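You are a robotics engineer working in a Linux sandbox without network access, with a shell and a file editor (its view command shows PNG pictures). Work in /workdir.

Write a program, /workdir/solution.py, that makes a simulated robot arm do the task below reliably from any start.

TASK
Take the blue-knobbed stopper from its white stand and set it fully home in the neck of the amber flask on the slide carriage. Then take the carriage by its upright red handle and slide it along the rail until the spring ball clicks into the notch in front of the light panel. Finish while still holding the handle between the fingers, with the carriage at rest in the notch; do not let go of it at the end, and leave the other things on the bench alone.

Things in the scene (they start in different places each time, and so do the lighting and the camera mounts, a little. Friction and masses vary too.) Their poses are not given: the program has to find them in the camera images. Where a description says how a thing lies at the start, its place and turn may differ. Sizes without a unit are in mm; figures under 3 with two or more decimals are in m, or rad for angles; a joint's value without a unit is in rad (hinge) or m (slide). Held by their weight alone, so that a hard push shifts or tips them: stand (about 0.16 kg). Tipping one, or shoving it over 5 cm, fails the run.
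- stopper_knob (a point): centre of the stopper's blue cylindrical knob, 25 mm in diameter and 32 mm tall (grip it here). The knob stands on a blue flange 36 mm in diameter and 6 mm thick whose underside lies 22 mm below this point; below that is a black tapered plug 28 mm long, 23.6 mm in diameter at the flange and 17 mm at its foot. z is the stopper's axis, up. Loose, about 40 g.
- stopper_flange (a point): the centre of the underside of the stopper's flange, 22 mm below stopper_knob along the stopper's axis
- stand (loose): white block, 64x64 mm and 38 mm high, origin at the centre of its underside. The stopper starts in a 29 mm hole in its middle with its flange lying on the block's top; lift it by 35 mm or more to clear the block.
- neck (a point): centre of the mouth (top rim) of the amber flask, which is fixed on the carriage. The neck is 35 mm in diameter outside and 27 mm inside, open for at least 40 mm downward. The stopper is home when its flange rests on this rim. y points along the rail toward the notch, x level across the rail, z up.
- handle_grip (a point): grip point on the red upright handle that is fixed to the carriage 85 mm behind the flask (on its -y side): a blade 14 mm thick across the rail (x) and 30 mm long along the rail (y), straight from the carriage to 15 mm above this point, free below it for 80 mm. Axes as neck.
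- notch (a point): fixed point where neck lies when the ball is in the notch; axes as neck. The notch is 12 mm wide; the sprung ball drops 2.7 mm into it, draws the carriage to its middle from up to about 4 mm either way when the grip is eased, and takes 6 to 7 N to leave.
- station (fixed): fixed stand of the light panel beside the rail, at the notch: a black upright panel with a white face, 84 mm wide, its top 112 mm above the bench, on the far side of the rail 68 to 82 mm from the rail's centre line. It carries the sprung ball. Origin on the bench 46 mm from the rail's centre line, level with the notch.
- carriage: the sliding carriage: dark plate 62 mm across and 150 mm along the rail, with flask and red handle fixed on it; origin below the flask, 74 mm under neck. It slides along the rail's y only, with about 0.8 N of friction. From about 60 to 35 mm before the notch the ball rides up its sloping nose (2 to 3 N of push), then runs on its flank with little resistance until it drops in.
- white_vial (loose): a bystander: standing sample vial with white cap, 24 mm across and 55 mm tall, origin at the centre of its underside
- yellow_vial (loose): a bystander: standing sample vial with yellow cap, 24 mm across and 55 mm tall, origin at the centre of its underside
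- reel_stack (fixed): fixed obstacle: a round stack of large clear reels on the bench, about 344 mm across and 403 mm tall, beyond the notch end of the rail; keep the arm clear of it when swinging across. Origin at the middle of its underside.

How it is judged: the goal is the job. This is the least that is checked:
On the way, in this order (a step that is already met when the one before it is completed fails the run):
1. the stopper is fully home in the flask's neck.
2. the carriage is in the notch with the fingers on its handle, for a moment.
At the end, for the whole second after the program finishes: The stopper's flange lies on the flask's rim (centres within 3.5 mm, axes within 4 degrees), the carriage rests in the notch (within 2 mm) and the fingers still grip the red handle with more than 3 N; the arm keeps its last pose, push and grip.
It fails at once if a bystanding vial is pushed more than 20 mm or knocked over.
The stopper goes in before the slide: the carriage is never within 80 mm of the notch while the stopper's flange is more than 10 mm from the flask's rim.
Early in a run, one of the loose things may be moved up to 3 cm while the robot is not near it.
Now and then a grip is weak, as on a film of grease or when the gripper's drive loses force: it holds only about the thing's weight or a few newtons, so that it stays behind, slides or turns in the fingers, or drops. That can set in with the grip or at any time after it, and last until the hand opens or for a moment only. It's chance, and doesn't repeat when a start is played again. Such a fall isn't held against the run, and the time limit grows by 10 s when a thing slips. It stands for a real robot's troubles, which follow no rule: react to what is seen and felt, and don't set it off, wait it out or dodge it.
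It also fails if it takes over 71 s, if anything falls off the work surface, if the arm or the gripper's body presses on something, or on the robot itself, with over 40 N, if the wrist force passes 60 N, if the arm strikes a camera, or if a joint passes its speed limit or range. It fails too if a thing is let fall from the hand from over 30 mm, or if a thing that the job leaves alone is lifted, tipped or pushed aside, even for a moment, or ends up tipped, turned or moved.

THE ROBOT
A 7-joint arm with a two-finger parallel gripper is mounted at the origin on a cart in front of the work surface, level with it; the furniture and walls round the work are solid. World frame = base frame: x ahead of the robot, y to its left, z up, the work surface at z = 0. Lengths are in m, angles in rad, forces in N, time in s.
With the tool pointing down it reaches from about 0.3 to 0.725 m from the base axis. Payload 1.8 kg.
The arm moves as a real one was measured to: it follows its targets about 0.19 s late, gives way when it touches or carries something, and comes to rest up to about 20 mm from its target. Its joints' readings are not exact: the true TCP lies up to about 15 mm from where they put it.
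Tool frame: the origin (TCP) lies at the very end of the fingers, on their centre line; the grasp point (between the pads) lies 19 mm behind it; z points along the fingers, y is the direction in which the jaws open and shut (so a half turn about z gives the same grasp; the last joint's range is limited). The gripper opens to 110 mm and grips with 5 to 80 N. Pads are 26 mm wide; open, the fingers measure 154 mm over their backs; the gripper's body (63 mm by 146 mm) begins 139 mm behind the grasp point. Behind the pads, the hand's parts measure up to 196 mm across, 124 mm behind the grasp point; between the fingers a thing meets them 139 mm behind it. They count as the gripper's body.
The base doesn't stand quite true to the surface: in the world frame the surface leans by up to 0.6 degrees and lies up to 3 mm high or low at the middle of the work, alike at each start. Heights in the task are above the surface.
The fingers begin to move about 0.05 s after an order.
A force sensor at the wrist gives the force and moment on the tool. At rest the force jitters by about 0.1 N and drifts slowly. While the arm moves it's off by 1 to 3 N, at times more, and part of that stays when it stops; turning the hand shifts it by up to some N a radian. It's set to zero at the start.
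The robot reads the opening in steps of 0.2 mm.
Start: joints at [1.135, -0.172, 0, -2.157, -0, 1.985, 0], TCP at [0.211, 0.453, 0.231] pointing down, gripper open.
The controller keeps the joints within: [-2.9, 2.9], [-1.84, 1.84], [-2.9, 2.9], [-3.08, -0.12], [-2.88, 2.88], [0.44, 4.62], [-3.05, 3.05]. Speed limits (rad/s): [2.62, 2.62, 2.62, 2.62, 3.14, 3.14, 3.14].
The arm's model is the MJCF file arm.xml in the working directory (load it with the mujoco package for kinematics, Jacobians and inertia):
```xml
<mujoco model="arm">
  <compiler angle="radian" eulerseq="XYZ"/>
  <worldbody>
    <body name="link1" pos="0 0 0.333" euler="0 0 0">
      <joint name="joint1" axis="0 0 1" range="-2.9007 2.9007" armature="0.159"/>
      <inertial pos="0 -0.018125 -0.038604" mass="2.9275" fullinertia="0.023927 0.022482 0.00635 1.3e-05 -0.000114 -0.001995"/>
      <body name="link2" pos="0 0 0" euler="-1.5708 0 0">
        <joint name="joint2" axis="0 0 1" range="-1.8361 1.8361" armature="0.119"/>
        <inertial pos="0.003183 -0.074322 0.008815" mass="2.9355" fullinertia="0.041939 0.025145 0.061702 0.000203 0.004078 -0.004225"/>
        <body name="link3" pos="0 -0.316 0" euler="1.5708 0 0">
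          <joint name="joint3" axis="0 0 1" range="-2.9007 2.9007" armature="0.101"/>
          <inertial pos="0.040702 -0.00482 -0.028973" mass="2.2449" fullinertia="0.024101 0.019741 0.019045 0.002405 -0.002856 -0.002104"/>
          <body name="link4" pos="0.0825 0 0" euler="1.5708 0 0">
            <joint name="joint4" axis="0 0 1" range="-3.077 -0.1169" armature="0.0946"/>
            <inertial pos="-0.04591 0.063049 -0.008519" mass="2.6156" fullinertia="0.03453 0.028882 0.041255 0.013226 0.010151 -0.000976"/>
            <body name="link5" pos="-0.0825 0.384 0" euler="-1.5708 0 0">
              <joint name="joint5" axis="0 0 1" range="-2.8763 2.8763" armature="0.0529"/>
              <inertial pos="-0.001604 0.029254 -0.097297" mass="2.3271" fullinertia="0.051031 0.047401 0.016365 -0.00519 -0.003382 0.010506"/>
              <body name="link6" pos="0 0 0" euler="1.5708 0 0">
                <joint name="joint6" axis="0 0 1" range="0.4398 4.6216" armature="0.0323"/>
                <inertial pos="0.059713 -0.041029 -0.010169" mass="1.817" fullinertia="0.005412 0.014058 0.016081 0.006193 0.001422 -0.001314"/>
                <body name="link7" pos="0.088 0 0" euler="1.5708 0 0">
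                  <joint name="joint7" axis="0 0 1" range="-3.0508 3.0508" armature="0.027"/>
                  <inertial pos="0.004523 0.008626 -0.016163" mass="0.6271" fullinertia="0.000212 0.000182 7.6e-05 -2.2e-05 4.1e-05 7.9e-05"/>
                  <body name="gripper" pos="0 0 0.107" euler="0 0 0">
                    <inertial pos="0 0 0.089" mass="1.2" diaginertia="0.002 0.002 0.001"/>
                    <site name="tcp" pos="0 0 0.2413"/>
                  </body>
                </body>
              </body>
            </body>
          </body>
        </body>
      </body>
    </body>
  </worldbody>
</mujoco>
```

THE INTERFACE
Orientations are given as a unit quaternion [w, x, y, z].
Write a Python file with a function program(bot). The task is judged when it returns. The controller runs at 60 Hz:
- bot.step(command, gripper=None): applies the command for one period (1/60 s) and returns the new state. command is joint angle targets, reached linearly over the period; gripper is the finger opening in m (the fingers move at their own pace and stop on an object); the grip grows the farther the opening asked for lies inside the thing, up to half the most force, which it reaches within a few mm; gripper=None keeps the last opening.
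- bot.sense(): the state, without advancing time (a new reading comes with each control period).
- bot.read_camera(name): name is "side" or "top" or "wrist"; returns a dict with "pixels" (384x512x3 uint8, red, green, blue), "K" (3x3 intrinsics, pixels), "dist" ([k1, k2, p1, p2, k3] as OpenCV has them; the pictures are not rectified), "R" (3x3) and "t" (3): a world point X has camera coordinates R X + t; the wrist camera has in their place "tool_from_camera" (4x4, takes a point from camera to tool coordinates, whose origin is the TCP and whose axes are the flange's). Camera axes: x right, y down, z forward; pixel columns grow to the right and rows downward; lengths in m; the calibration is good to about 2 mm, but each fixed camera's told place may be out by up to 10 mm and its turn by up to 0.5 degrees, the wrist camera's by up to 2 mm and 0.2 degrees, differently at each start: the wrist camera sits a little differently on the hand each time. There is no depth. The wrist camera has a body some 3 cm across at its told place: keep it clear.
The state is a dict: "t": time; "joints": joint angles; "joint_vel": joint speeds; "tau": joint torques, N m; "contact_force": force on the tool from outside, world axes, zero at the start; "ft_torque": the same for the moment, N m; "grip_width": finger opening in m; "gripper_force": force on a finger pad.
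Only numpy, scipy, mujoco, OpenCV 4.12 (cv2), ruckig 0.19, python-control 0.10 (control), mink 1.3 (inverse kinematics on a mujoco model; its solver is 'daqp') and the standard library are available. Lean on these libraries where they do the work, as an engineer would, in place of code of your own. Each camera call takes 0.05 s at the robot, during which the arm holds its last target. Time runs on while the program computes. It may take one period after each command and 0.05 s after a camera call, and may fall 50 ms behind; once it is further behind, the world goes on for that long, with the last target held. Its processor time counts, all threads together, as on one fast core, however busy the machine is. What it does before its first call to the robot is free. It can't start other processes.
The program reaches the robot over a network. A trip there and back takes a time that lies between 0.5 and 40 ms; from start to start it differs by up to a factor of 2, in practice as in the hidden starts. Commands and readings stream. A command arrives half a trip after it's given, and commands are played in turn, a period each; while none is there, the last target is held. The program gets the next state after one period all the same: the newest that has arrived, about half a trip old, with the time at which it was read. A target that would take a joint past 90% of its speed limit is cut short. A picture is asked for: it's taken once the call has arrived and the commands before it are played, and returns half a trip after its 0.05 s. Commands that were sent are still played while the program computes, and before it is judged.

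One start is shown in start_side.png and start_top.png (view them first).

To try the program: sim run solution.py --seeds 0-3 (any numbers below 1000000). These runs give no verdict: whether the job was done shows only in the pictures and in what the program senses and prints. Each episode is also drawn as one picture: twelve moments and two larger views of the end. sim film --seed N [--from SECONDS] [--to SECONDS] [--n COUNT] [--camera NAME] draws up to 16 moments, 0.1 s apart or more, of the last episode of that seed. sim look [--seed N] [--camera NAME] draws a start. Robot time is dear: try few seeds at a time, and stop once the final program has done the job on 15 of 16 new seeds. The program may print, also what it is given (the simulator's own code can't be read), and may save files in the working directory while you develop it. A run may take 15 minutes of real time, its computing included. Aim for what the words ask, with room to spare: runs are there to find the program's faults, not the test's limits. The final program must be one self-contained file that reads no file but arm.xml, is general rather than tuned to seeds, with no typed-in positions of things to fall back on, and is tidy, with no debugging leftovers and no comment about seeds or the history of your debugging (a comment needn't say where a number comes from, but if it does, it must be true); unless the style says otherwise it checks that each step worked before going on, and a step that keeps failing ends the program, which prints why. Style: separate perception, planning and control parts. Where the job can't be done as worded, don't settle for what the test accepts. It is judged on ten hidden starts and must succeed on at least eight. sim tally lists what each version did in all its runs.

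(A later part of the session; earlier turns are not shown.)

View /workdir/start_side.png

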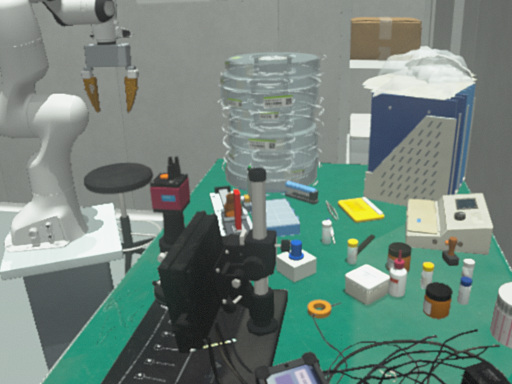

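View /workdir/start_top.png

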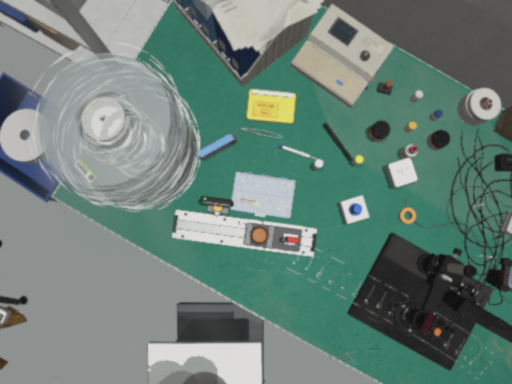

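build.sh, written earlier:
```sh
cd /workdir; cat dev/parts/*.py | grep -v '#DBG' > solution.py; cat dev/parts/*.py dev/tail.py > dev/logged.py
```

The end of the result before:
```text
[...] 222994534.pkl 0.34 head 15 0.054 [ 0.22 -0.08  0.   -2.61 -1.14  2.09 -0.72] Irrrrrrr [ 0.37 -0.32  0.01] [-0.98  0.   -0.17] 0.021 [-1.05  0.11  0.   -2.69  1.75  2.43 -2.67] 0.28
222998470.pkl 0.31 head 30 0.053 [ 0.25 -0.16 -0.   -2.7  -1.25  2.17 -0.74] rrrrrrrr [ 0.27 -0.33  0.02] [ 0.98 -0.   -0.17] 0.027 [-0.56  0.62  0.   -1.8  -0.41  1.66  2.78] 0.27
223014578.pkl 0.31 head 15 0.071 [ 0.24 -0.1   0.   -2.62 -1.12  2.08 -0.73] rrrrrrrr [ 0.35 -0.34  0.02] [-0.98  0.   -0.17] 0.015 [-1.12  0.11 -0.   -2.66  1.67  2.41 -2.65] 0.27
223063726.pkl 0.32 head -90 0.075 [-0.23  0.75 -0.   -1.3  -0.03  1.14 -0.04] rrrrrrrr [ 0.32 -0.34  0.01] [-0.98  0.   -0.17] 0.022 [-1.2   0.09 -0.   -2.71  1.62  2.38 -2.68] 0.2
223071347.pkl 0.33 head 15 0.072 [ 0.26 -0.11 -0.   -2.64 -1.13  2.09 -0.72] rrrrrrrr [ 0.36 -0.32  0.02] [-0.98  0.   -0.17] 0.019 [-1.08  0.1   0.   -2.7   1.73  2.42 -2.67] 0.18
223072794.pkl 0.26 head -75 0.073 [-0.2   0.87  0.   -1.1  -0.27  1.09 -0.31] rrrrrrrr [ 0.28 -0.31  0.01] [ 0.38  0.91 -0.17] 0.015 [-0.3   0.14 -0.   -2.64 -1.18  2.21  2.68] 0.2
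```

```bash
cd /workdir; cat > dev/drop.py <<'E'

_D = {'rng': np.random.default_rng()}
def INJECT(s, g):
    if 't' in _D: return 0.032 if s['t'] < _D['t'] + 0.25 else g
    if s['gripper_force'] > 30 and s['grip_width'] > 0.018:
        _D.setdefault('q', s['joints'][0]); _D.setdefault('d', _D['rng'].uniform(0.01, 0.3))
        if abs(s['joints'][0] - _D['q']) > _D['d']:
            _D['t'] = s['t']; print('INJECT drop', s['t'], _D['d'])
    return g
E
cat dev/logged.py dev/drop.py > dev/dropped.py; sim run dev/dropped.py --seeds 9,49,19 | grep -v " cal "
```

```text
seed 9: ran (69.53 s, 1.18 s of it while the program computed)
  peaks (forces smoothed over 0.04 s; joint_speed as a share of its limit): {'wrist_N': 6.68, 'joint_speed': 0.58}
  printed:
    [  0.0 s] finding the things: done
    [  4.9 s] surveying the slide: done
    [  6.8 s]   stopper [ 526.545 -430.189   60.674] change [-1.247 -2.833  0.047] [-0.033  0.008 -0.   ]
    [  9.1 s]   held [-0.171 -0.009 -8.39 ] [0.287 0.1  ] w 21.6 f 40.0
    [  9.7 s]   held [-0.275 -0.04  -8.053] [0.017 0.2  ] w 21.6 f 40.0
    INJECT drop 12.1667 0.2725464250176855
    [ 12.8 s] seating the stopper: the stopper fell from the fingers
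    [ 16.8 s]   found [ 593.202 -169.882   48.725] axis [ 0.914 -0.399 -0.074] tilt 94.2
    [ 16.8 s]   seat [136.92  -16.327 -47.301] [ 53.667 -19.615]
    [ 16.8 s]   plan insertable False lean 0 room -0.013
    [ 16.8 s]   rest [ 0.353 -0.33   0.016] [-0.997  0.019 -0.074]
    [ 20.8 s]   stopper [ 591.301 -169.427   46.556] change [-1.901  0.455 -2.169] [ 1.283  3.07  -0.712]
    [ 23.1 s]   held [-4.834 -0.342 -6.181] [57.212 -0.044] w 21.6 f 40.0
    [ 23.8 s]   held [-4.835 -0.187 -6.142] [57.221 -0.037] w 21.6 f 40.0
    [ 31.2 s] seating the stopper: the stopper had to be laid down for a better grip
    [ 38.6 s]   found [ 349.21  -332.593   15.148] axis [-0.999  0.053 -0.008] tilt 90.5
    [ 38.6 s]   seat [ -54.05  -201.026  -82.269] [-57.292  -0.478]
    [ 38.6 s]   plan insertable True lean 38 room 0.027
    [ 38.6 s]   heading 15
    [ 42.3 s]   stopper [ 349.84  -332.151   14.42 ] change [ 0.631  0.442 -0.728] [-0.377 -6.938  1.085]
    [ 44.7 s]   held [ 2.164 -0.332  0.695] [-45.659   0.122] w 20.9 f 40.0
    [ 45.4 s]   held [ 2.218 -0.365  0.474] [-45.916   0.168] w 20.9 f 40.0
    [ 50.9 s]   held [ 2.31  -0.3    0.815] [-45.986   0.233] w 20.9 f 40.0
    [ 50.9 s]   neck moved [ 0.209 -0.575  0.528] travel 153.53
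    [ 53.5 s]   inserted [ 0.9   -0.623  1.023] [-3.685  1.347  4.771]
    [ 58.8 s]   neck moved [-0.381 -1.217 -0.632] travel 154.87
    [ 58.8 s]   seat [ 1.019 -0.97   0.034] [0.46  0.218]
    [ 58.8 s] seating the stopper: done
    [ 59.6 s]   neck moved [-0.003 -0.04   0.224] travel 154.91
    [ 64.8 s]   neck moved [ 0.529  0.235 -0.666] travel 26.18
    [ 64.8 s]   slip -0.5 force [-0.88  -0.272  0.291]
    [ 67.6 s]   neck moved [ 0.058 -0.043 -0.452] travel -0.10
    [ 67.6 s]   slip -0.4 force [-0.583  1.294  0.148]
    [ 68.0 s]   neck moved [ 0.004  0.022 -0.04 ] travel -0.17
    [ 68.0 s]   end force [-0.745  0.974  0.034] w 12.1 f 40.0
    [ 68.0 s] sliding the carriage: done
    /workdir/dev/logs/224418131.pkl
seed 49: ran (27.35 s, 0.52 s of it while the program computed)
  peaks (forces smoothed over 0.04 s; joint_speed as a share of its limit): {'wrist_N': 5.23, 'joint_speed': 0.47}
  printed:
    [  0.0 s] finding the things: done
    [  4.8 s] surveying the slide: done
    [  6.7 s]   stopper [ 471.157 -407.062   59.448] change [-0.978 -2.855 -0.037] [-0.035 -0.014  0.   ]
    [  9.0 s]   held [-0.522 -0.382 -8.272] [0.253 0.047] w 21.8 f 40.0
    [  9.7 s]   held [-0.604 -0.497 -7.981] [-0.289 -0.03 ] w 21.8 f 40.0
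    INJECT drop 12.1 0.294273242537698
    [ 12.6 s] seating the stopper: the stopper fell from the fingers
    [ 16.0 s]   found [ 420.712 -169.982  119.434] axis [0.002 0.005 1.   ] tilt 0.3
    [ 16.0 s]   seat [-0.706 -0.071  0.948] [0.045 0.137]
    [ 16.0 s] seating the stopper: done
    [ 17.9 s]   neck moved [0.009 0.229 0.101] travel 129.87
    [ 22.8 s]   neck moved [0.133 0.139 0.432] travel 26.11
    [ 22.8 s]   slip -0.0 force [-1.398  0.486  1.242]
    [ 25.5 s]   neck moved [-0.128 -0.025 -0.276] travel -0.32
    [ 25.5 s]   slip 0.0 force [0.199 0.862 0.325]
    [ 25.9 s]   neck moved [-0.007  0.007 -0.102] travel -0.31
    [ 25.9 s]   end force [0.171 0.668 0.331] w 12.1 f 40.0
    [ 25.9 s] sliding the carriage: done
    /workdir/dev/logs/224316197.pkl
seed 19: ran (31.1 s, 1.82 s of it while the program computed)
  peaks (forces smoothed over 0.04 s; joint_speed as a share of its limit): {'wrist_N': 2.86, 'joint_speed': 0.48}
  printed:
    [  0.0 s] finding the things: done
    [  4.8 s] surveying the slide: done
    [  6.8 s]   stopper [ 536.677 -390.467   57.957] change [-1.042 -2.009 -1.396] [ 0.001  0.003 -0.   ]
    [  9.1 s]   held [ 0.054 -1.997 -8.379] [0.055 0.093] w 21.6 f 40.0
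    [  9.8 s]   held [-0.064 -1.816 -7.376] [-0.197  0.157] w 21.6 f 40.0
    INJECT drop 11.775 0.10220940565729736
    [ 12.6 s] seating the stopper: the stopper fell from the fingers
    [ 16.0 s] seating the stopper: the stopper's pose can't be made out
    [ 19.4 s] seating the stopper: the stopper's pose can't be made out
    [ 22.8 s] seating the stopper: the stopper's pose can't be made out
    [ 26.0 s] seating the stopper: the stopper's pose can't be made out
    [ 29.4 s] seating the stopper: the stopper's pose can't be made out
    Stopped: seating the stopper failed 6 times, the last because the stopper's pose can't be made out
    /workdir/dev/logs/224321268.pkl
seed 9 drawn, picture: /workdir/pics/film_17_9.png
seed 19 drawn, picture: /workdir/pics/film_17_19.png
seed 49 drawn, picture: /workdir/pics/film_17_49.png
3 run
```

```bash
cd /workdir; python dev/show.py dev/logs/224321268.pkl
```

View /workdir/dev/m.png

View /workdir/pics/film_17_9.png

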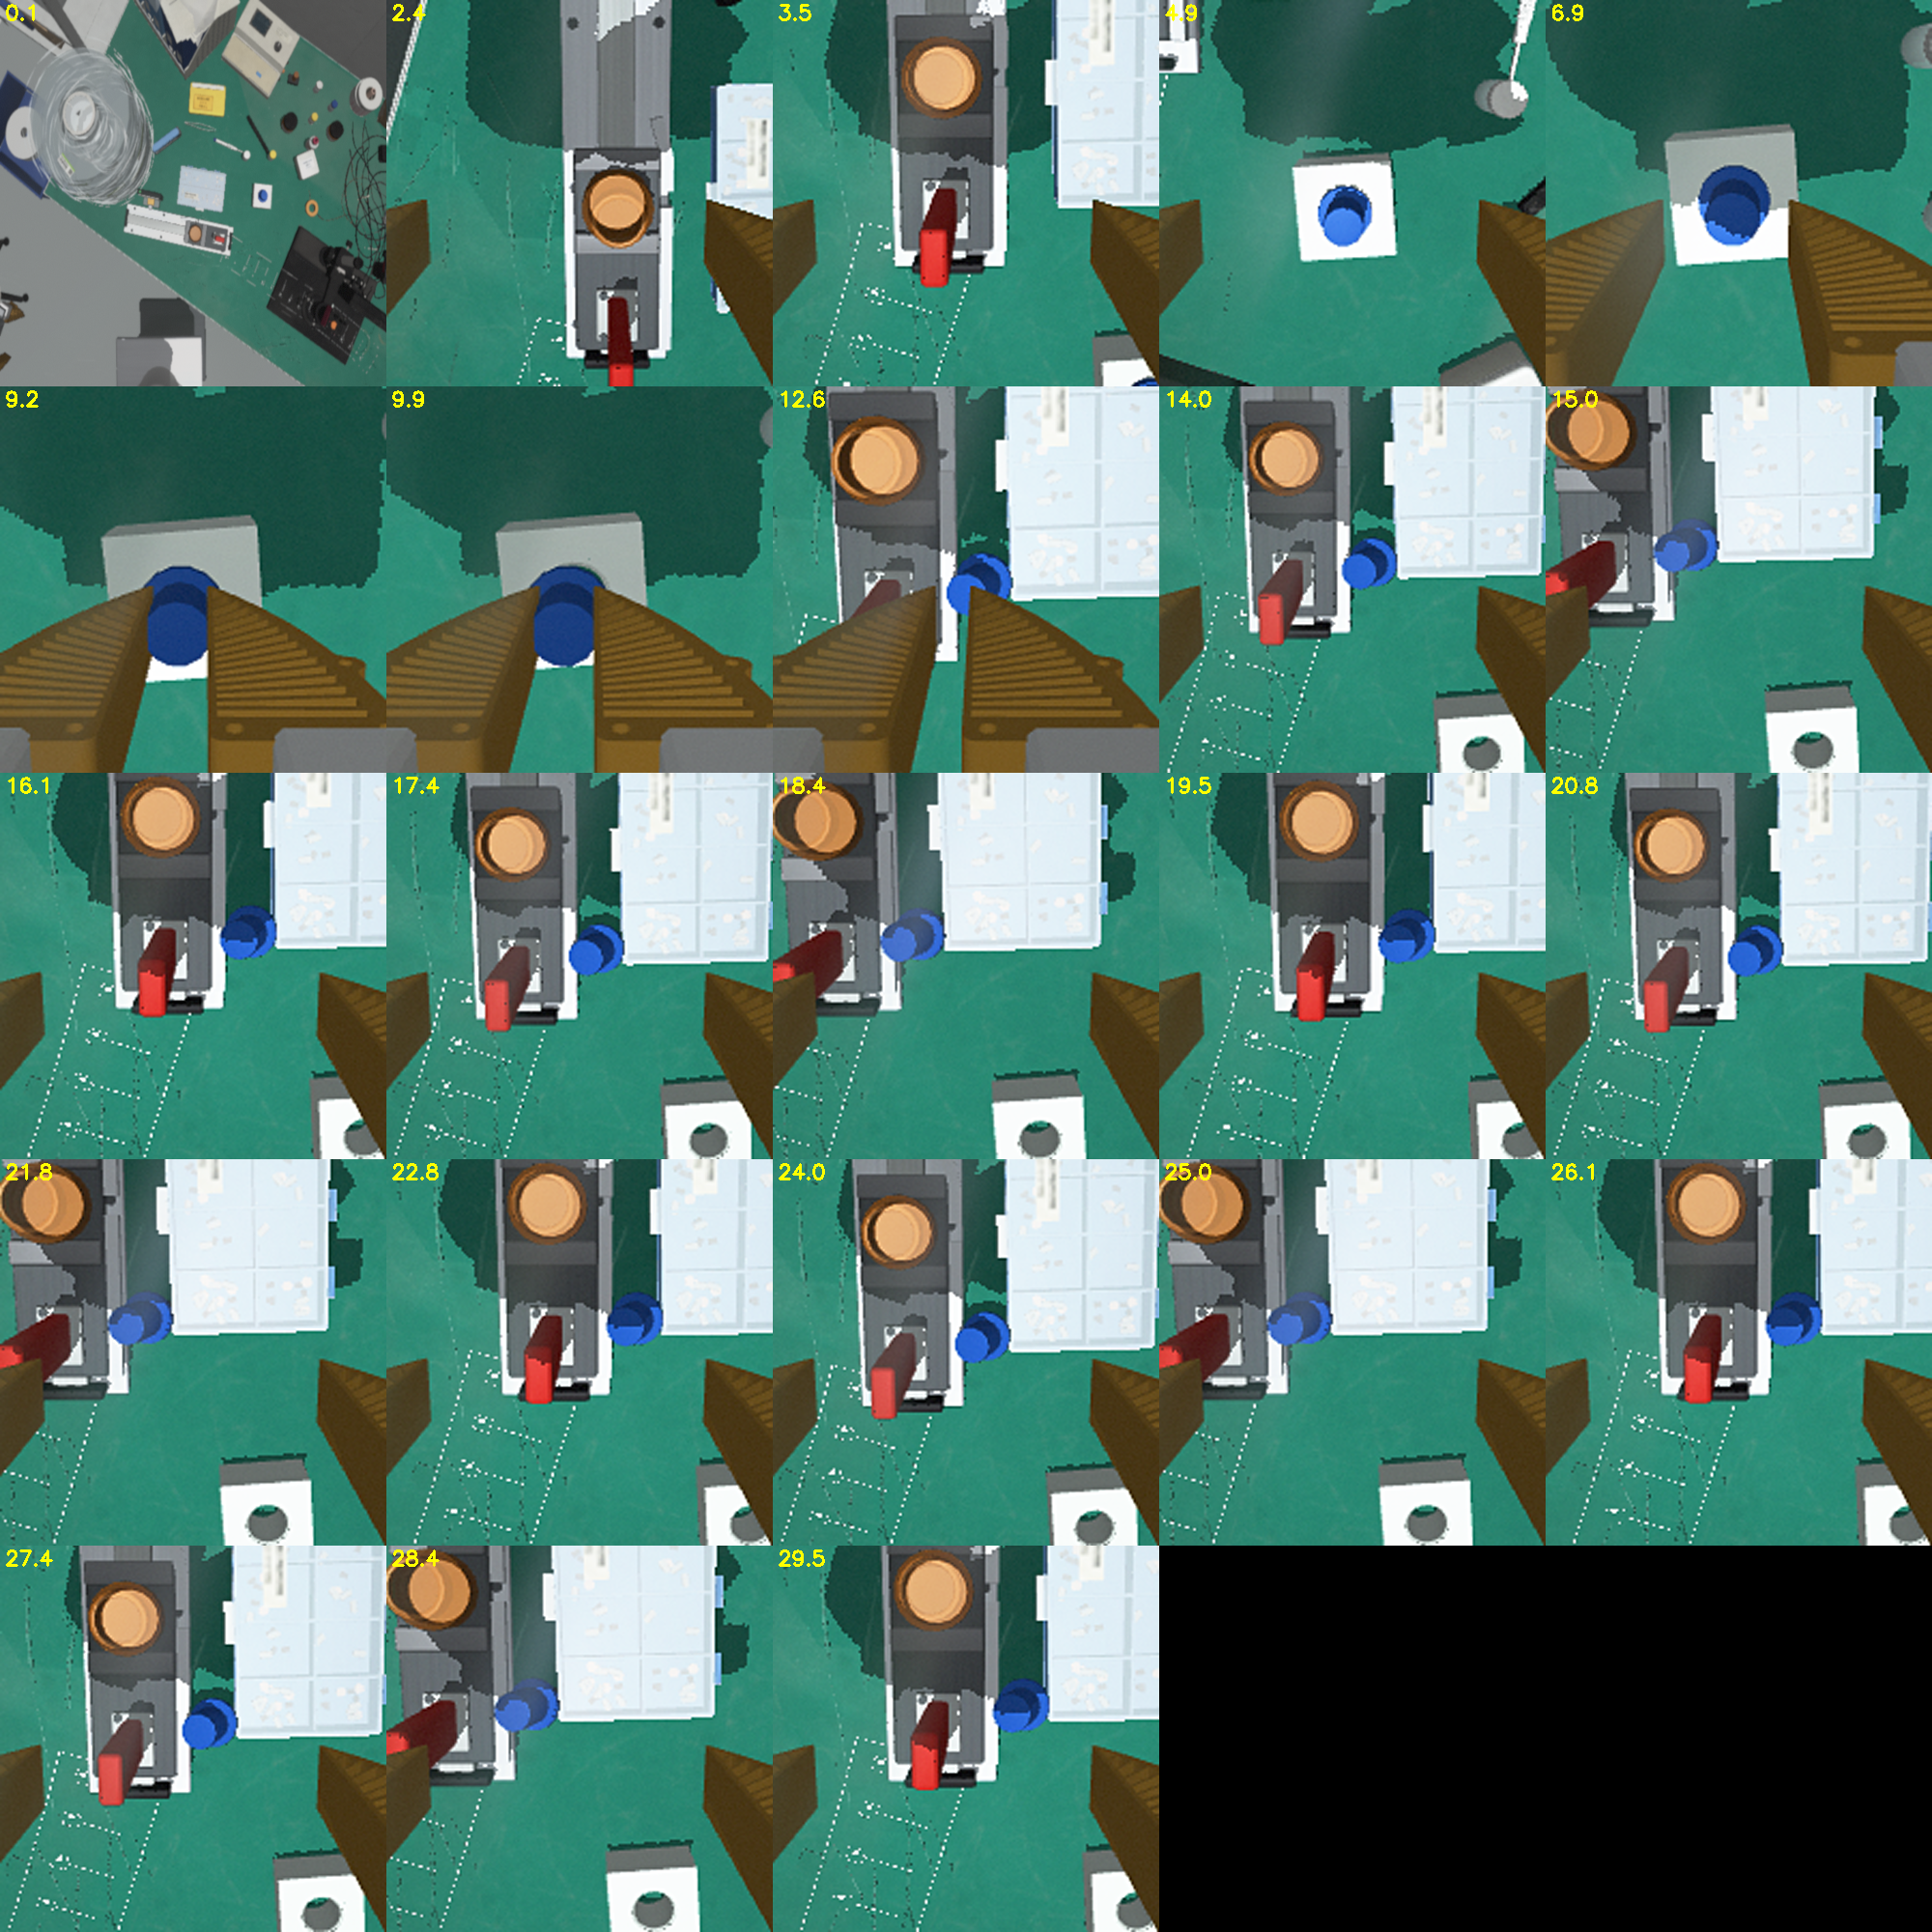

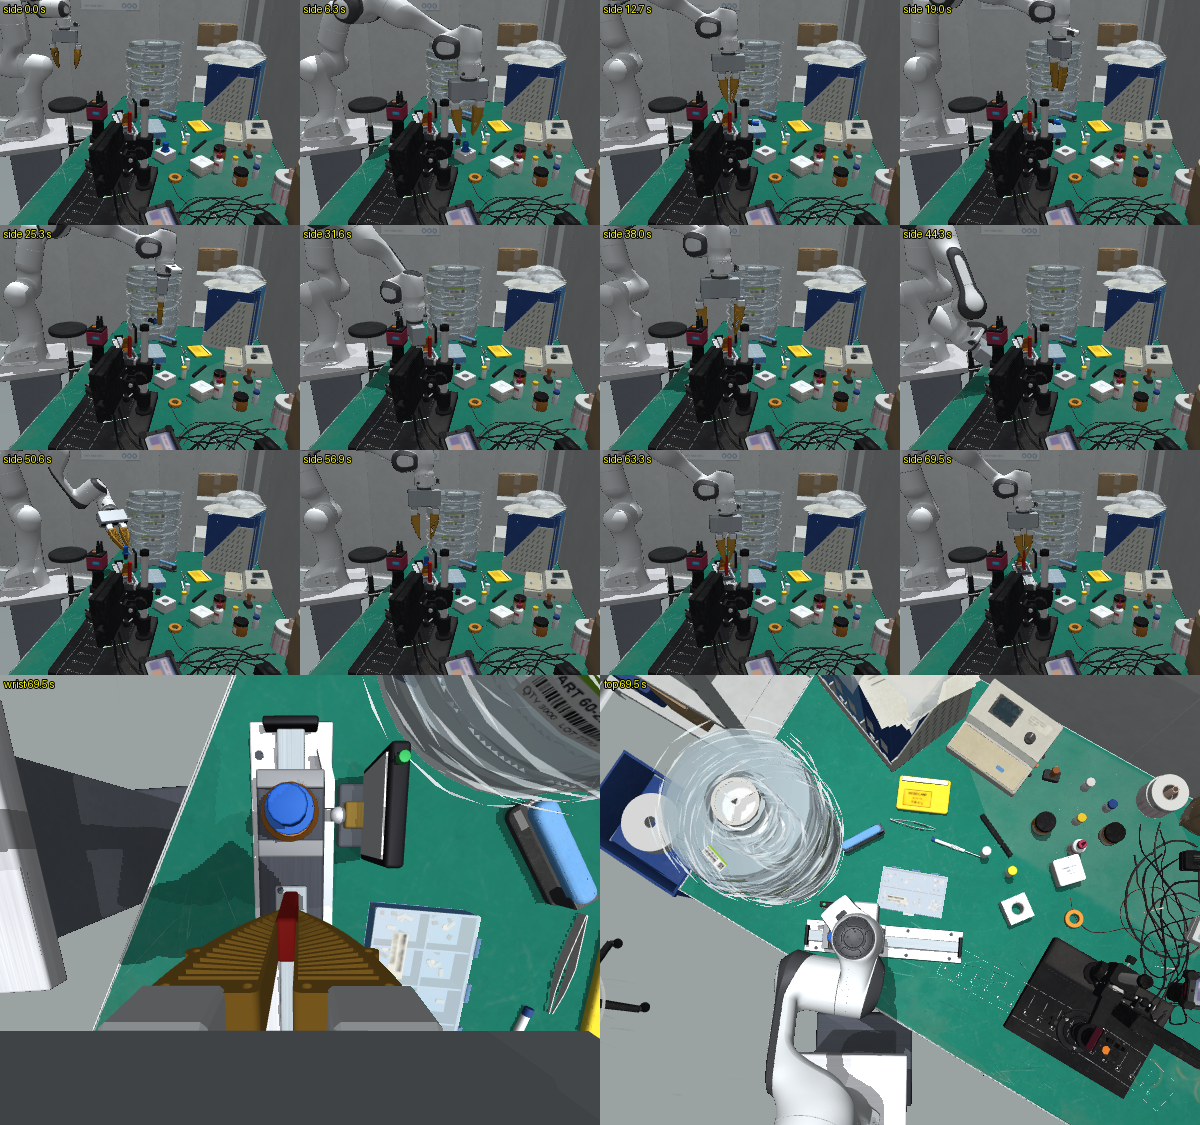

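```bash
cd /workdir; python - <<'E'
import sys;sys.path.insert(0,'/workdir/dev');from ed import sub
sub('1_perception.py',("    parts: tuple\n","    parts: tuple\n    thickness: int = 1      # in wrist pictures, pixels; thinner strips of its colour are something else\n"),
("cylinder(0.0177, -0.022, -0.016)))","cylinder(0.0177, -0.022, -0.016)), thickness=9)"),
("        return ((mask > 0) & (self.chroma >= shape.chroma) & (self.hidden == 0)).astype(np.uint8)\n",
'''        mask = ((mask > 0) & (self.chroma >= shape.chroma) & (self.hidden == 0)).astype(np.uint8)
        if self.mount is not None and shape.thickness > 1:
            mask &= cv2.dilate(cv2.erode(mask, disc(shape.thickness)), disc(shape.thickness + 8))
        return mask
'''),
("solid = cv2.erode(self.colour_mask(other), np.ones((3, 3), np.uint8))\n            hidden = hidden | cv2.dilate(solid, np.ones((7, 7), np.uint8))","hidden = hidden | cv2.dilate(cv2.erode(self.colour_mask(other), disc(3)), disc(7))"),
("cv2.dilate(mask, np.ones((2 * margin + 1,) * 2, np.uint8))","cv2.dilate(mask, np.ones((2 * margin + 1,) * 2, np.uint8))"),
("def row_edges(","def disc(diameter):\n    return cv2.getStructuringElement(cv2.MORPH_ELLIPSE, (diameter, diameter))\n\n\ndef row_edges("))
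sub('4_arm.py',('''    def pressed(self, force):
        """A condition for moves: something pushes the tool up by this much more than now."""
        start = self.force
        return lambda: (self.force - start)[2] > force
''','''    def lower(self, goal, speed, force, touching=False):
        """Go down to `goal`, or until something pushes back; then stop pressing and return False.

        The force sensor errs while the arm moves, so a contact counts only if it's felt at rest too.
        """
        start = self.force
        for _ in range(3):
            if self.move(goal, speed, until=lambda: (self.force - start)[2] > force, touching=touching):
                return True
            self.hold(0.15, touching=True)
            if (self.force - start)[2] > force / 2:
                break
        self.yield_to_contact()
        return False
'''))
sub('2_planning.py',('''                               (*stand[:2], slide.bench_height + 0.038, 0.045)])
''','''                               (*stand[:2], slide.bench_height + 0.038, 0.045)])
        # The map overstates tall things: an upright hand may come as near them as it does at the stand.
        at_stand = pose_of(stand, hand_at(slide)[:3, :3])
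        self.least_upright_gap = min(0.0, self.clearance(at_stand, fingers=False)) - self.MARGIN
'''),('''    def grasp(self''','''    def safe_upright(self, tool):
        return self.clearance(tool, fingers=False) > self.least_upright_gap and self.reachable(tool)

    def grasp(self'''),("if self.clearance(stopper @ grasp, fingers=False) > -self.MARGIN and self.reachable(stopper @ grasp):","if self.safe_upright(stopper @ grasp):"))
p='/workdir/dev/parts/5_task.py';s=open(p).read()
a=s.index("    def search_for_stopper");b=s.index("        stopper = locate_fallen")
s=s[:a]+'''    def search_for_stopper(self):
        """Find the stopper from above, then look from two sides to tell how it lies."""
        arm, last_seen, planner = self.arm, self.stopper[:3, 3], self.rescue_planner()

        def look_from(point, height):
            pose = pose_of((*point[:2], self.slide.neck[2, 3] + height), hand_at(self.slide)[:3, :3])
            retreats = (shifted(pose, distance * self.slide.along) for distance in (0.0, 0.03, 0.06))
            pose = next(filter(planner.safe_upright, retreats), None)
            if pose is None:
                raise Failure("the stopper lies where the hand can't safely look at it")
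            self.travel_to(pose)
            return arm.look()

        self.rise(self.TRAVEL_HEIGHT)
        arm.opening = self.WIDE_OPEN
        for place_to_look in (last_seen, self.stand, self.slide.neck[:3, 3]):
            view = look_from(place_to_look, self.TURNING_HEIGHT)
            knob = spot_stopper_near(view, np.r_[last_seen[:2], self.slide.bench_height + 0.04], within=0.35)
            if knob is not None:
                break
        else:
            raise Setback("the stopper is nowhere in sight")
        sideways = turn(UP * next(self.search_angles)) @ self.slide.neck[:3, 0]
        views = [look_from(knob + side * sideways, 0.1) for side in (0.035, -0.035)]
'''+s[b:]
open(p,'w').write(s)
sub('5_task.py',("for the insertion\n","for the insertion\n        self.search_angles = itertools.cycle((0.0, 1.0, -1.0))  # so that a new search has new views\n"),
('''        while not self.arm.spans(KNOB_WIDTH):
            if self.pose_in_doubt:
                self.search_for_stopper()
                if self.is_home():
                    return
            self.fetch_stopper()
''','''        if not self.arm.spans(KNOB_WIDTH):
            if self.pose_in_doubt:
                self.search_for_stopper()
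                if self.is_home():
                    return
            self.fetch_stopper()
'''),
('''        """Pick the stopper up. If it lies badly, only move it to where it can be gripped better."""''','''        """Pick the stopper up; if it lies badly, first move it to where it can be gripped better."""'''),
('''        grasp, insertable = planner.grasp(self.stopper)
''','''        grasp, insertable = planner.grasp(self.stopper)
'''),
('''        if insertable:
            self.heading = planner.insertion_heading(np.linalg.inv(grasp))
            self.say(f"  heading {np.degrees(self.heading):.0f}") #DBG
            self.pick_up(grasp, tilt_spread=0.04)
        else:
''','''        if not insertable:
'''),
('''            self.lay_down(resting_place)
''','''            self.lay_down(resting_place)
            grasp = knob_grasp(MOST_LEAN)
        self.heading = planner.insertion_heading(np.linalg.inv(grasp))
        self.say(f"  heading {np.degrees(self.heading):.0f}") #DBG
        self.pick_up(grasp, tilt_spread=0.1)
'''),("tilt_spread=0.04","tilt_spread=0.1"),
('''        if not arm.move(grasp, speed=0.06, until=arm.pressed(5.0)):
            arm.yield_to_contact()
''','''        if not arm.lower(grasp, speed=0.06, force=4.0):
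'''),
('''                arm.move(grasp, speed=0.1, until=arm.pressed(4.0))
                arm.hold(0.1, touching=True)
''','''                arm.lower(grasp, speed=0.08, force=4.0)
                arm.hold(0.15, touching=True)
'''),
('''        arm.move(shifted(down, -0.015 * UP), speed=0.025, until=arm.pressed(2.5), touching=True)
        arm.yield_to_contact()
''','''        arm.lower(shifted(down, -0.015 * UP), speed=0.025, force=3.0, touching=True)
'''),
('''        self.stopper = arm.pose @ self.held
        arm.set_fingers(self.OPEN, touching=True, speed=0.06)
        raise Setback("the stopper had to be laid down for a better grip")
''','''        self.stopper = with_level_jaws(arm.pose @ self.held)
        arm.set_fingers(self.OPEN, touching=True, speed=0.06)
        self.say("the stopper is laid down for a better grip")
'''),
('''        pressed = arm.pressed(4.0)
        if arm.move(self.tool_for_gap(0.004), speed=0.04, until=pressed):
            arm.move(self.tool_for_gap(-0.018), speed=0.015, until=pressed, touching=True)
        arm.hold(0.1, touching=True)
''','''        if arm.lower(self.tool_for_gap(0.005), speed=0.04, force=4.0):
            arm.hold(0.15)
            arm.lower(self.tool_for_gap(-0.018), speed=0.015, force=3.5, touching=True)
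'''),
('''        arm.yield_to_contact()
        if gap > 0.008''','''        if gap > 0.008'''))
E
sh dev/build.sh; cat > dev/t_f.py <<'E'
import pickle,glob,time,sys
exec(open('solution.py').read())
np.set_printoptions(precision=3,suppress=True,linewidth=200)
log,pics=pickle.load(open(sys.argv[1],'rb'));k=Kinematics();V=[View(c,s,k) for n,c,s in pics];s=spot_slide(V[1]);O=[]
for i in (1,2,3):
    O+=trace_slide(V[i],s);s,k.reading_offsets=calibrate(O,s,k.reading_offsets)
T=[]
for i in map(int,sys.argv[2:]):
    kn=spot_stopper_near(V[i],np.array([.48,-.25,.04]),.35);p=locate_fallen_stopper(V[i+1:i+3],kn)
    o=[v.trace(STOPPER,pose_of(kn)) for v in V[i+1:i+3]]
    print(kn,None if p is None else (p[:3,3],p[:3,2],np.degrees(tilt_of(p)),fit_stopper(o,p,(.001,)*3,(.01,)*2)[1]))
    for x in o:
        v=x.view;c=(v.pixels_of([kn])[0]-40).astype(int);im=cv2.resize(v.pixels[c[1]:c[1]+80,c[0]:c[0]+80,::-1],None,fx=6,fy=6,interpolation=0)
        for q in x.rays*v.K[0,0]+v.K[:2,2]: cv2.circle(im,tuple(((q-c+.5)*6).astype(int)),1,(255,0,255),-1)
        if p is not None:
            for P in STOPPER.parts: cv2.polylines(im,[cv2.convexHull(((v.pixels_of(place(p,P))-c+.5)*6).astype(np.int32))],True,(0,255,255),1)
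        T.append(im)
cv2.imwrite('dev/m.png',np.hstack(T))
E
python dev/t_f.py dev/logs/224321268.pkl 8 11; cp dev/m.png dev/m2.png;  python dev/t_f.py dev/logs/224418131.pkl 8 14; python -c "
import cv2,numpy as np;cv2.imwrite('dev/m.png',np.vstack([cv2.imread('dev/m2.png'),cv2.imread('dev/m.png')]))"
```

View /workdir/dev/m.png

```text
[ 0.479 -0.228  0.04 ] (array([ 0.476, -0.226,  0.049]), array([-0.291,  0.059,  0.955]), np.float64(17.259665619956102), np.float64(0.3153277303357355))
[ 0.479 -0.226  0.04 ] (array([ 0.476, -0.226,  0.05 ]), array([-0.292,  0.058,  0.955]), np.float64(17.321486805246156), np.float64(0.31769160818585995))
[ 0.597 -0.173  0.04 ] (array([ 0.594, -0.17 ,  0.048]), array([ 0.921, -0.39 ,  0.013]), np.float64(89.27567139820718), np.float64(0.40023550306958794))
[ 0.354 -0.329  0.04 ] (array([ 0.349, -0.333,  0.014]), array([-0.998,  0.064,  0.007]), np.float64(89.59292629250129), np.float64(0.44326581440008656))
```

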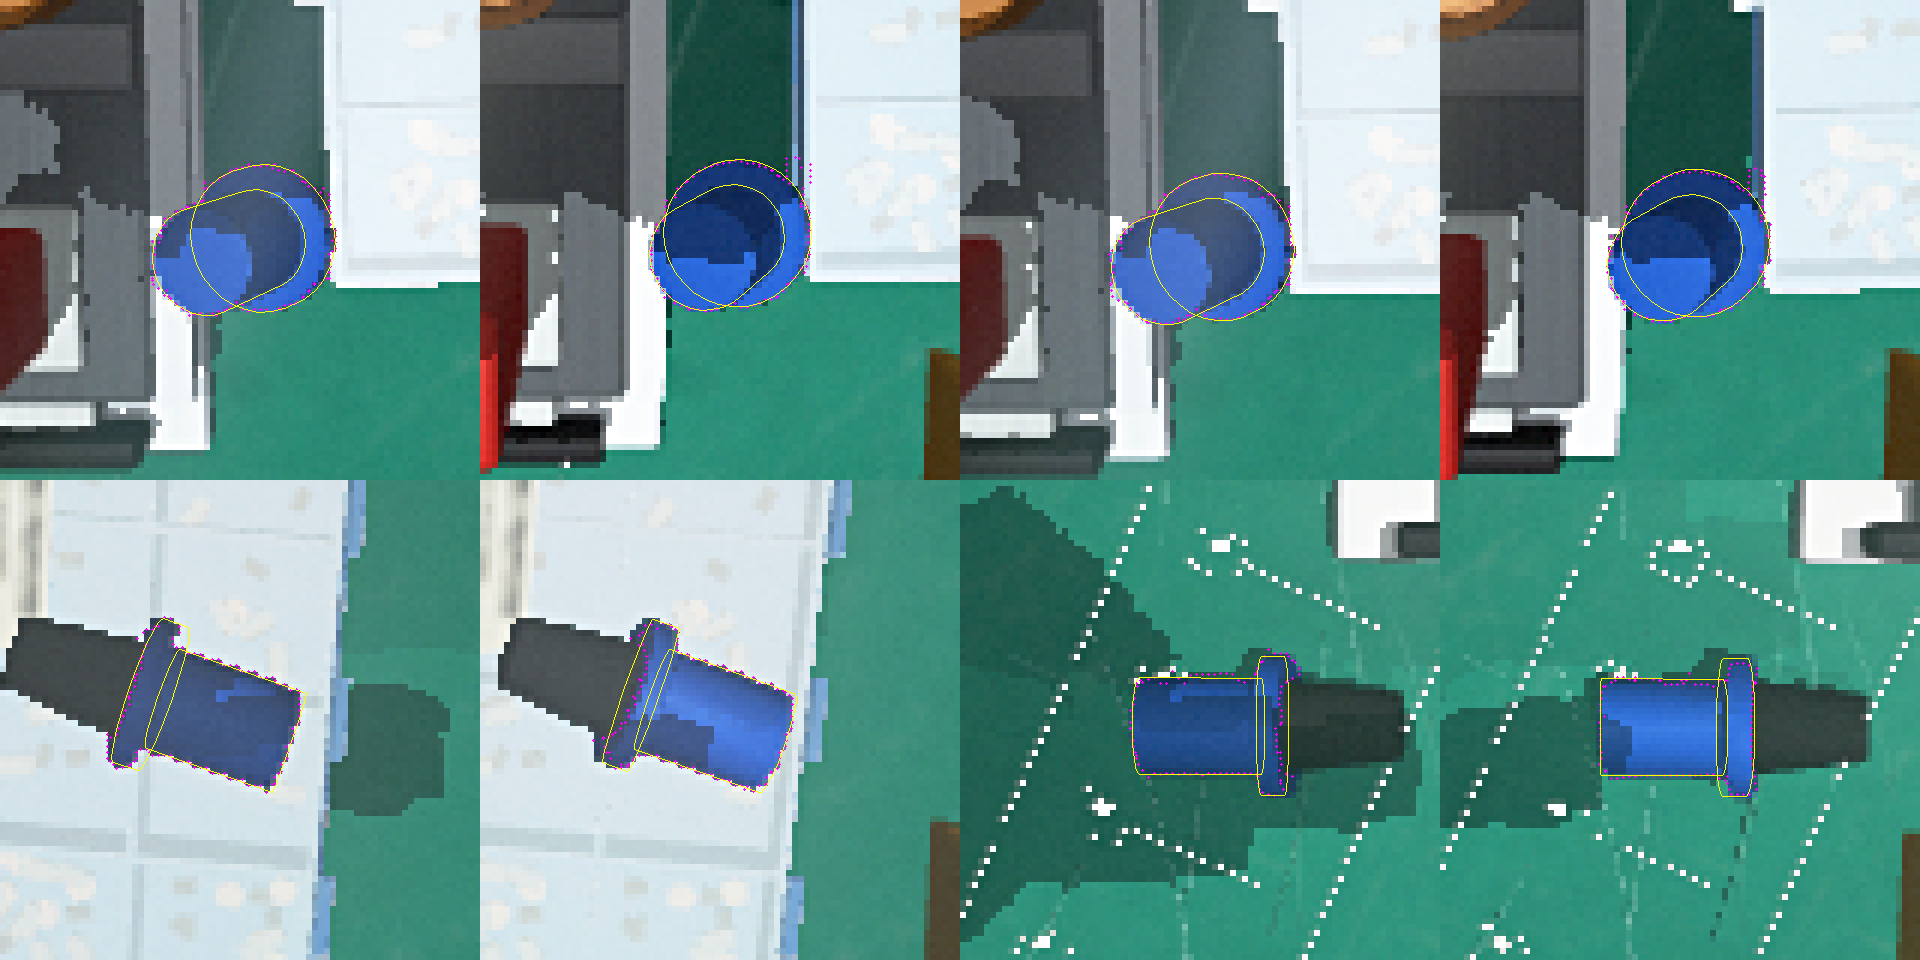

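```bash
cd /workdir; python - <<'E'
import sys;sys.path.insert(0,'/workdir/dev');from ed import sub
sub('2_planning.py',("pose = pose_of(spot, turn(UP * heading) @ stopper[:3, :3])","pose = pose_of(spot, turn(UP * heading) @ turn([RESTING_TILT, 0, 0]))"),
("MOST_LEAN = np","RESTING_TILT = np.radians(100)      # of the stopper's axis when it lies on its knob and flange\nMOST_LEAN = np"),
("def resting_place(self, stopper, held):","def resting_place(self, near, held):"),("box(stopper[0, 3] + ticks, stopper[1, 3] + ticks","box(near[0] + ticks, near[1] + ticks"))
sub('5_task.py',("planner.resting_place(self.stopper, ","planner.resting_place(self.stopper[:3, 3], "),("self.stopper = with_level_jaws(arm.pose @ self.held)","self.stopper = pose_of((arm.pose @ self.held)[:3, 3], resting_place[:3, :3])"))
E
sh dev/build.sh; sed -i 's/uniform(0.01, 0.3)/uniform(0.01, 0.22)/' dev/drop.py; cat dev/logged.py dev/drop.py > dev/dropped.py; sim run dev/dropped.py --seeds 19,16,56,23 | grep -v " cal "
```

```text
seed 19: stopped at 71.00 s: out of time (71.0 s, 2.88 s of it while the program computed)
  peaks (forces smoothed over 0.04 s; joint_speed as a share of its limit): {'wrist_N': 11.18, 'joint_speed': 0.58}
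  printed:
    [  0.0 s] finding the things: done
    [  4.7 s] surveying the slide: done
    [  6.7 s]   stopper [ 536.541 -390.623   57.998] change [-1.053 -2.081 -1.264] [-0.041 -0.001  0.   ]
    [  9.0 s]   held [ 0.074 -2.019 -8.348] [0.144 0.059] w 21.6 f 40.0
    [  9.7 s]   held [-0.029 -1.868 -7.413] [-0.105  0.082] w 21.6 f 40.0
    INJECT drop 11.2 0.012804229813571764
    [ 12.0 s] seating the stopper: the stopper fell from the fingers
    [ 15.7 s]   found [ 473.869 -257.945   16.833] axis [ 0.1    0.973 -0.21 ] tilt 102.1
    [ 15.7 s]   seat [  57.092 -126.926  -74.956] [-4.636 55.859]
    [ 15.7 s]   plan insertable False lean 0 room -0.013
    [ 15.7 s]   rest [ 0.374 -0.318  0.014] [-0.985  0.    -0.174]
    [ 21.4 s]   stopper [ 477.525 -258.118   21.678] change [ 3.656 -0.173  4.845] [21.868 -2.129  0.515]
    [ 24.1 s] seating the stopper: a fingertip met something on the way to the knob
    [ 30.5 s]   found [ 473.915 -257.716   16.022] axis [ 0.109  0.981 -0.159] tilt 99.2
    [ 30.5 s]   seat [  56.928 -126.909  -76.871] [-4.196 56.429]
    [ 30.5 s]   plan insertable False lean 0 room -0.014
    [ 30.5 s]   rest [ 0.374 -0.318  0.014] [-0.985  0.    -0.174]
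    [ 35.4 s]   stopper [ 477.428 -257.664   20.932] change [3.513 0.052 4.909] [18.985 -2.034  0.484]
    [ 37.9 s] seating the stopper: a fingertip met something on the way to the knob
    [ 44.3 s]   found [ 474.046 -257.601   16.783] axis [ 0.111  0.981 -0.16 ] tilt 99.2
    [ 44.3 s]   seat [  56.989 -126.774  -76.094] [-4.081 56.431]
    [ 44.3 s]   plan insertable False lean 0 room -0.014
    [ 44.3 s]   rest [ 0.374 -0.318  0.014] [-0.985  0.    -0.174]
    [ 49.1 s]   stopper [ 477.494 -256.466   18.584] change [3.448 1.135 1.801] [18.164 -1.893  1.018]
    [ 51.4 s] seating the stopper: a fingertip met something on the way to the knob
    [ 57.8 s]   found [ 473.783 -258.266   14.637] axis [ 0.113  0.965 -0.236] tilt 103.7
    [ 57.8 s]   seat [  56.757 -127.142  -76.561] [-3.813 55.572]
    [ 57.8 s]   plan insertable False lean 0 room -0.013
    [ 57.8 s]   rest [ 0.374 -0.318  0.014] [-0.985  0.    -0.174]
    [ 62.7 s]   stopper [ 477.222 -257.86    20.814] change [3.439 0.407 6.178] [23.638 -2.563  0.807]
    [ 65.4 s] seating the stopper: a fingertip met something on the way to the knob
seed 16: stopped at 71.00 s: out of time (71.0 s, 3.95 s of it while the program computed)
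  peaks (forces smoothed over 0.04 s; joint_speed as a share of its limit): {'wrist_N': 12.41, 'joint_speed': 0.58}
  printed:
    [  0.0 s] finding the things: done
    [  5.0 s] surveying the slide: done
    [  6.8 s]   stopper [ 528.758 -443.403   59.57 ] change [-0.609 -1.924  0.332] [ 0.008  0.068 -0.   ]
    [  9.1 s]   held [-0.434 -1.341 -8.376] [0.047 0.052] w 21.6 f 40.0
    [  9.8 s]   held [-0.347 -1.184 -8.194] [-0.295 -0.102] w 21.6 f 40.0
    INJECT drop 11.5167 0.059297365803360653
    [ 12.3 s] seating the stopper: the stopper fell from the fingers
    [ 16.0 s]   found [ 487.324 -263.691   15.468] axis [ 0.002  0.972 -0.234] tilt 103.5
    [ 16.0 s]   seat [ 58.403 -88.273 -75.791] [-7.044 55.288]
    [ 16.0 s]   plan insertable False lean 0 room -0.016
    [ 16.0 s]   rest [ 0.307 -0.344  0.014] [-0.985  0.    -0.174]
    [ 21.9 s] seating the stopper: the stopper isn't as it was last seen
    [ 28.6 s]   found [ 487.442 -262.852   17.165] axis [ 0.006  0.986 -0.167] tilt 99.6
    [ 28.6 s]   seat [ 58.353 -87.735 -75.552] [-6.891 56.084]
    [ 28.6 s]   plan insertable False lean 0 room -0.015
    [ 28.6 s]   rest [ 0.327 -0.343  0.014] [-0.985  0.    -0.174]
    [ 34.6 s] seating the stopper: the stopper isn't as it was last seen
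    [ 41.4 s]   found [ 487.23  -263.126   15.683] axis [ 0.002  0.989 -0.15 ] tilt 98.6
    [ 41.4 s]   seat [ 58.278 -88.08  -77.415] [-7.149 56.21 ]
    [ 41.4 s]   plan insertable False lean 0 room -0.015
    [ 41.4 s]   rest [ 0.307 -0.343  0.014] [-0.985  0.    -0.174]
    [ 47.3 s] seating the stopper: the stopper isn't as it was last seen
    [ 53.8 s]   found [ 487.186 -263.597   15.968] axis [-0.001  0.973 -0.232] tilt 103.4
    [ 53.8 s]   seat [ 58.32  -88.197 -75.32 ] [-7.218 55.284]
    [ 53.8 s]   plan insertable False lean 0 room -0.016
    [ 53.8 s]   rest [ 0.307 -0.344  0.014] [-0.985  0.    -0.174]
    [ 59.6 s] seating the stopper: the stopper isn't as it was last seen
    [ 66.3 s]   found [ 487.304 -263.082   16.274] axis [ 0.011  0.986 -0.164] tilt 99.5
    [ 66.3 s]   seat [ 58.137 -88.004 -76.51 ] [-6.609 56.147]
    [ 66.3 s]   plan insertable False lean 0 room -0.015
    [ 66.3 s]   rest [ 0.307 -0.343  0.014] [-0.985  0.    -0.174]
seed 56: ran (48.12 s, 0.93 s of it while the program computed)
  peaks (forces smoothed over 0.04 s; joint_speed as a share of its limit): {'wrist_N': 6.37, 'joint_speed': 0.58}
  printed:
    [  0.0 s] finding the things: done
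    [  4.9 s] surveying the slide: done
    [  6.6 s]   stopper [ 506.987 -451.785   60.077] change [-0.152 -2.907 -0.402] [ 0.018  0.056 -0.   ]
    [  8.9 s]   held [ 0.075 -0.402 -7.752] [ 0.292 -0.012] w 21.6 f 40.0
    [  9.6 s]   held [-0.122 -0.397 -6.883] [-0.379 -0.084] w 21.6 f 40.0
    INJECT drop 11.4333 0.1348373067537581
    [ 12.1 s] seating the stopper: the stopper fell from the fingers
    [ 15.7 s]   found [ 503.616 -252.409   39.024] axis [-0.47   0.569  0.675] tilt 47.6
    [ 15.7 s]   seat [ 63.133 -73.305 -73.559] [-28.496  31.099]
    [ 15.7 s]   plan insertable True lean 0 room -0.016
    [ 15.7 s]   heading 15
    [ 21.0 s]   stopper [ 504.54  -253.664   42.998] change [ 0.924 -1.255  3.974] [4.753 1.692 1.883]
    [ 24.4 s]   held: no fit
    [ 25.0 s]   held [0.49  0.058 0.473] [-47.153  -0.071] w 20.3 f 39.9
    [ 29.5 s]   held [0.145 0.585 2.409] [-44.701  -0.25 ] w 20.3 f 39.9
    [ 29.5 s]   neck moved [ 0.768 -0.664 -0.729] travel 137.84
    [ 32.5 s]   inserted [-0.323 -1.01   3.729] [-0.308  1.877 -0.417]
    [ 37.8 s]   neck moved [-0.883 -1.757  0.297] travel 139.77
    [ 37.8 s]   seat [ 0.776 -1.184  0.44 ] [0.209 0.912]
    [ 37.8 s] seating the stopper: done
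    [ 38.6 s]   neck moved [ 0.021  0.133 -0.262] travel 139.92
    [ 43.6 s]   neck moved [0.235 0.348 0.611] travel 26.11
    [ 43.6 s]   slip -0.3 force [-0.935  0.106  0.777]
    [ 46.3 s]   neck moved [-0.059 -0.038 -0.23 ] travel 0.01
    [ 46.3 s]   slip -0.3 force [ 0.346  0.438 -0.485]
    [ 46.7 s]   neck moved [ 0.009 -0.006  0.018] travel -0.00
    [ 46.7 s]   end force [ 0.345  0.15  -0.441] w 12.1 f 40.0
    [ 46.7 s] sliding the carriage: done
    /workdir/dev/logs/224683532.pkl
seed 23: stopped at 71.00 s: out of time (71.0 s, 4.17 s of it while the program computed)
  peaks (forces smoothed over 0.04 s; joint_speed as a share of its limit): {'wrist_N': 12.6, 'joint_speed': 0.58}
  printed:
    [  0.0 s] finding the things: done
    [  4.9 s] surveying the slide: done
    [  6.5 s]   stopper [ 472.063 -416.779   60.999] change [-0.955 -2.266  0.773] [-0.086  0.026  0.   ]
    [  8.8 s]   held [ 0.013 -0.747 -8.216] [0.391 0.035] w 21.6 f 40.0
    [  9.5 s]   held [-0.317 -0.829 -6.974] [-0.354  0.126] w 21.6 f 40.0
    INJECT drop 11.4917 0.15528858491246056
    [ 12.3 s] seating the stopper: the stopper fell from the fingers
    [ 16.1 s]   found [ 496.47  -145.744   19.194] axis [ 0.308  0.935 -0.175] tilt 100.1
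    [ 16.1 s]   seat [ 89.645 -18.514 -73.894] [ 7.888 55.893]
    [ 16.1 s]   plan insertable False lean 0 room -0.013
    [ 16.1 s]   rest [ 0.336 -0.346  0.015] [-0.985  0.    -0.174]
    [ 21.4 s]   stopper [ 497.656 -142.685   18.811] change [ 1.187  3.059 -0.384] [18.185 -6.251 -1.432]
    [ 23.8 s] seating the stopper: a fingertip met something on the way to the knob
    [ 30.2 s]   found [ 496.355 -145.652   19.045] axis [ 0.304  0.939 -0.158] tilt 99.1
    [ 30.2 s]   seat [ 89.605 -18.518 -74.414] [ 7.658 56.086]
    [ 30.2 s]   plan insertable False lean 0 room -0.013
    [ 30.2 s]   rest [ 0.336 -0.346  0.015] [-0.985  0.    -0.174]
    [ 35.5 s] seating the stopper: the stopper isn't as it was last seen
    [ 42.2 s]   found [ 496.295 -146.035   17.617] axis [ 0.308  0.938 -0.158] tilt 99.1
    [ 42.2 s]   seat [ 89.542 -18.888 -75.83 ] [ 7.86  56.053]
    [ 42.2 s]   plan insertable False lean 0 room -0.013
    [ 42.2 s]   rest [ 0.336 -0.346  0.015] [-0.985  0.    -0.174]
    [ 47.8 s] seating the stopper: the stopper isn't as it was last seen
    [ 54.5 s]   found [ 496.441 -145.761   19.915] axis [ 0.306  0.934 -0.185] tilt 100.7
    [ 54.5 s]   seat [ 89.65  -18.5   -72.939] [ 7.799 55.795]
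    [ 54.5 s]   plan insertable False lean 0 room -0.013
    [ 54.5 s]   rest [ 0.336 -0.346  0.015] [-0.985  0.    -0.174]
    [ 59.4 s] seating the stopper: the stopper isn't as it was last seen
    [ 66.0 s]   found [ 496.312 -145.914   17.865] axis [ 0.304  0.94  -0.155] tilt 98.9
    [ 66.0 s]   seat [ 89.622 -18.792 -75.661] [ 7.636 56.116]
    [ 66.0 s]   plan insertable False lean 0 room -0.013
    [ 66.0 s]   rest [ 0.336 -0.346  0.015] [-0.985  0.    -0.174]
    [ 70.9 s] seating the stopper: the stopper isn't as it was last seen
    Stopped: seating the stopper failed 6 times, the last because the stopper isn't as it was last seen
    /workdir/dev/logs/224706943.pkl
seed 16 drawn, picture: /workdir/pics/film_21_16.png
seed 19 drawn, picture: /workdir/pics/film_21_19.png
seed 23 drawn, picture: /workdir/pics/film_21_23.png
seed 56 drawn, picture: /workdir/pics/film_21_56.png
4 run
```

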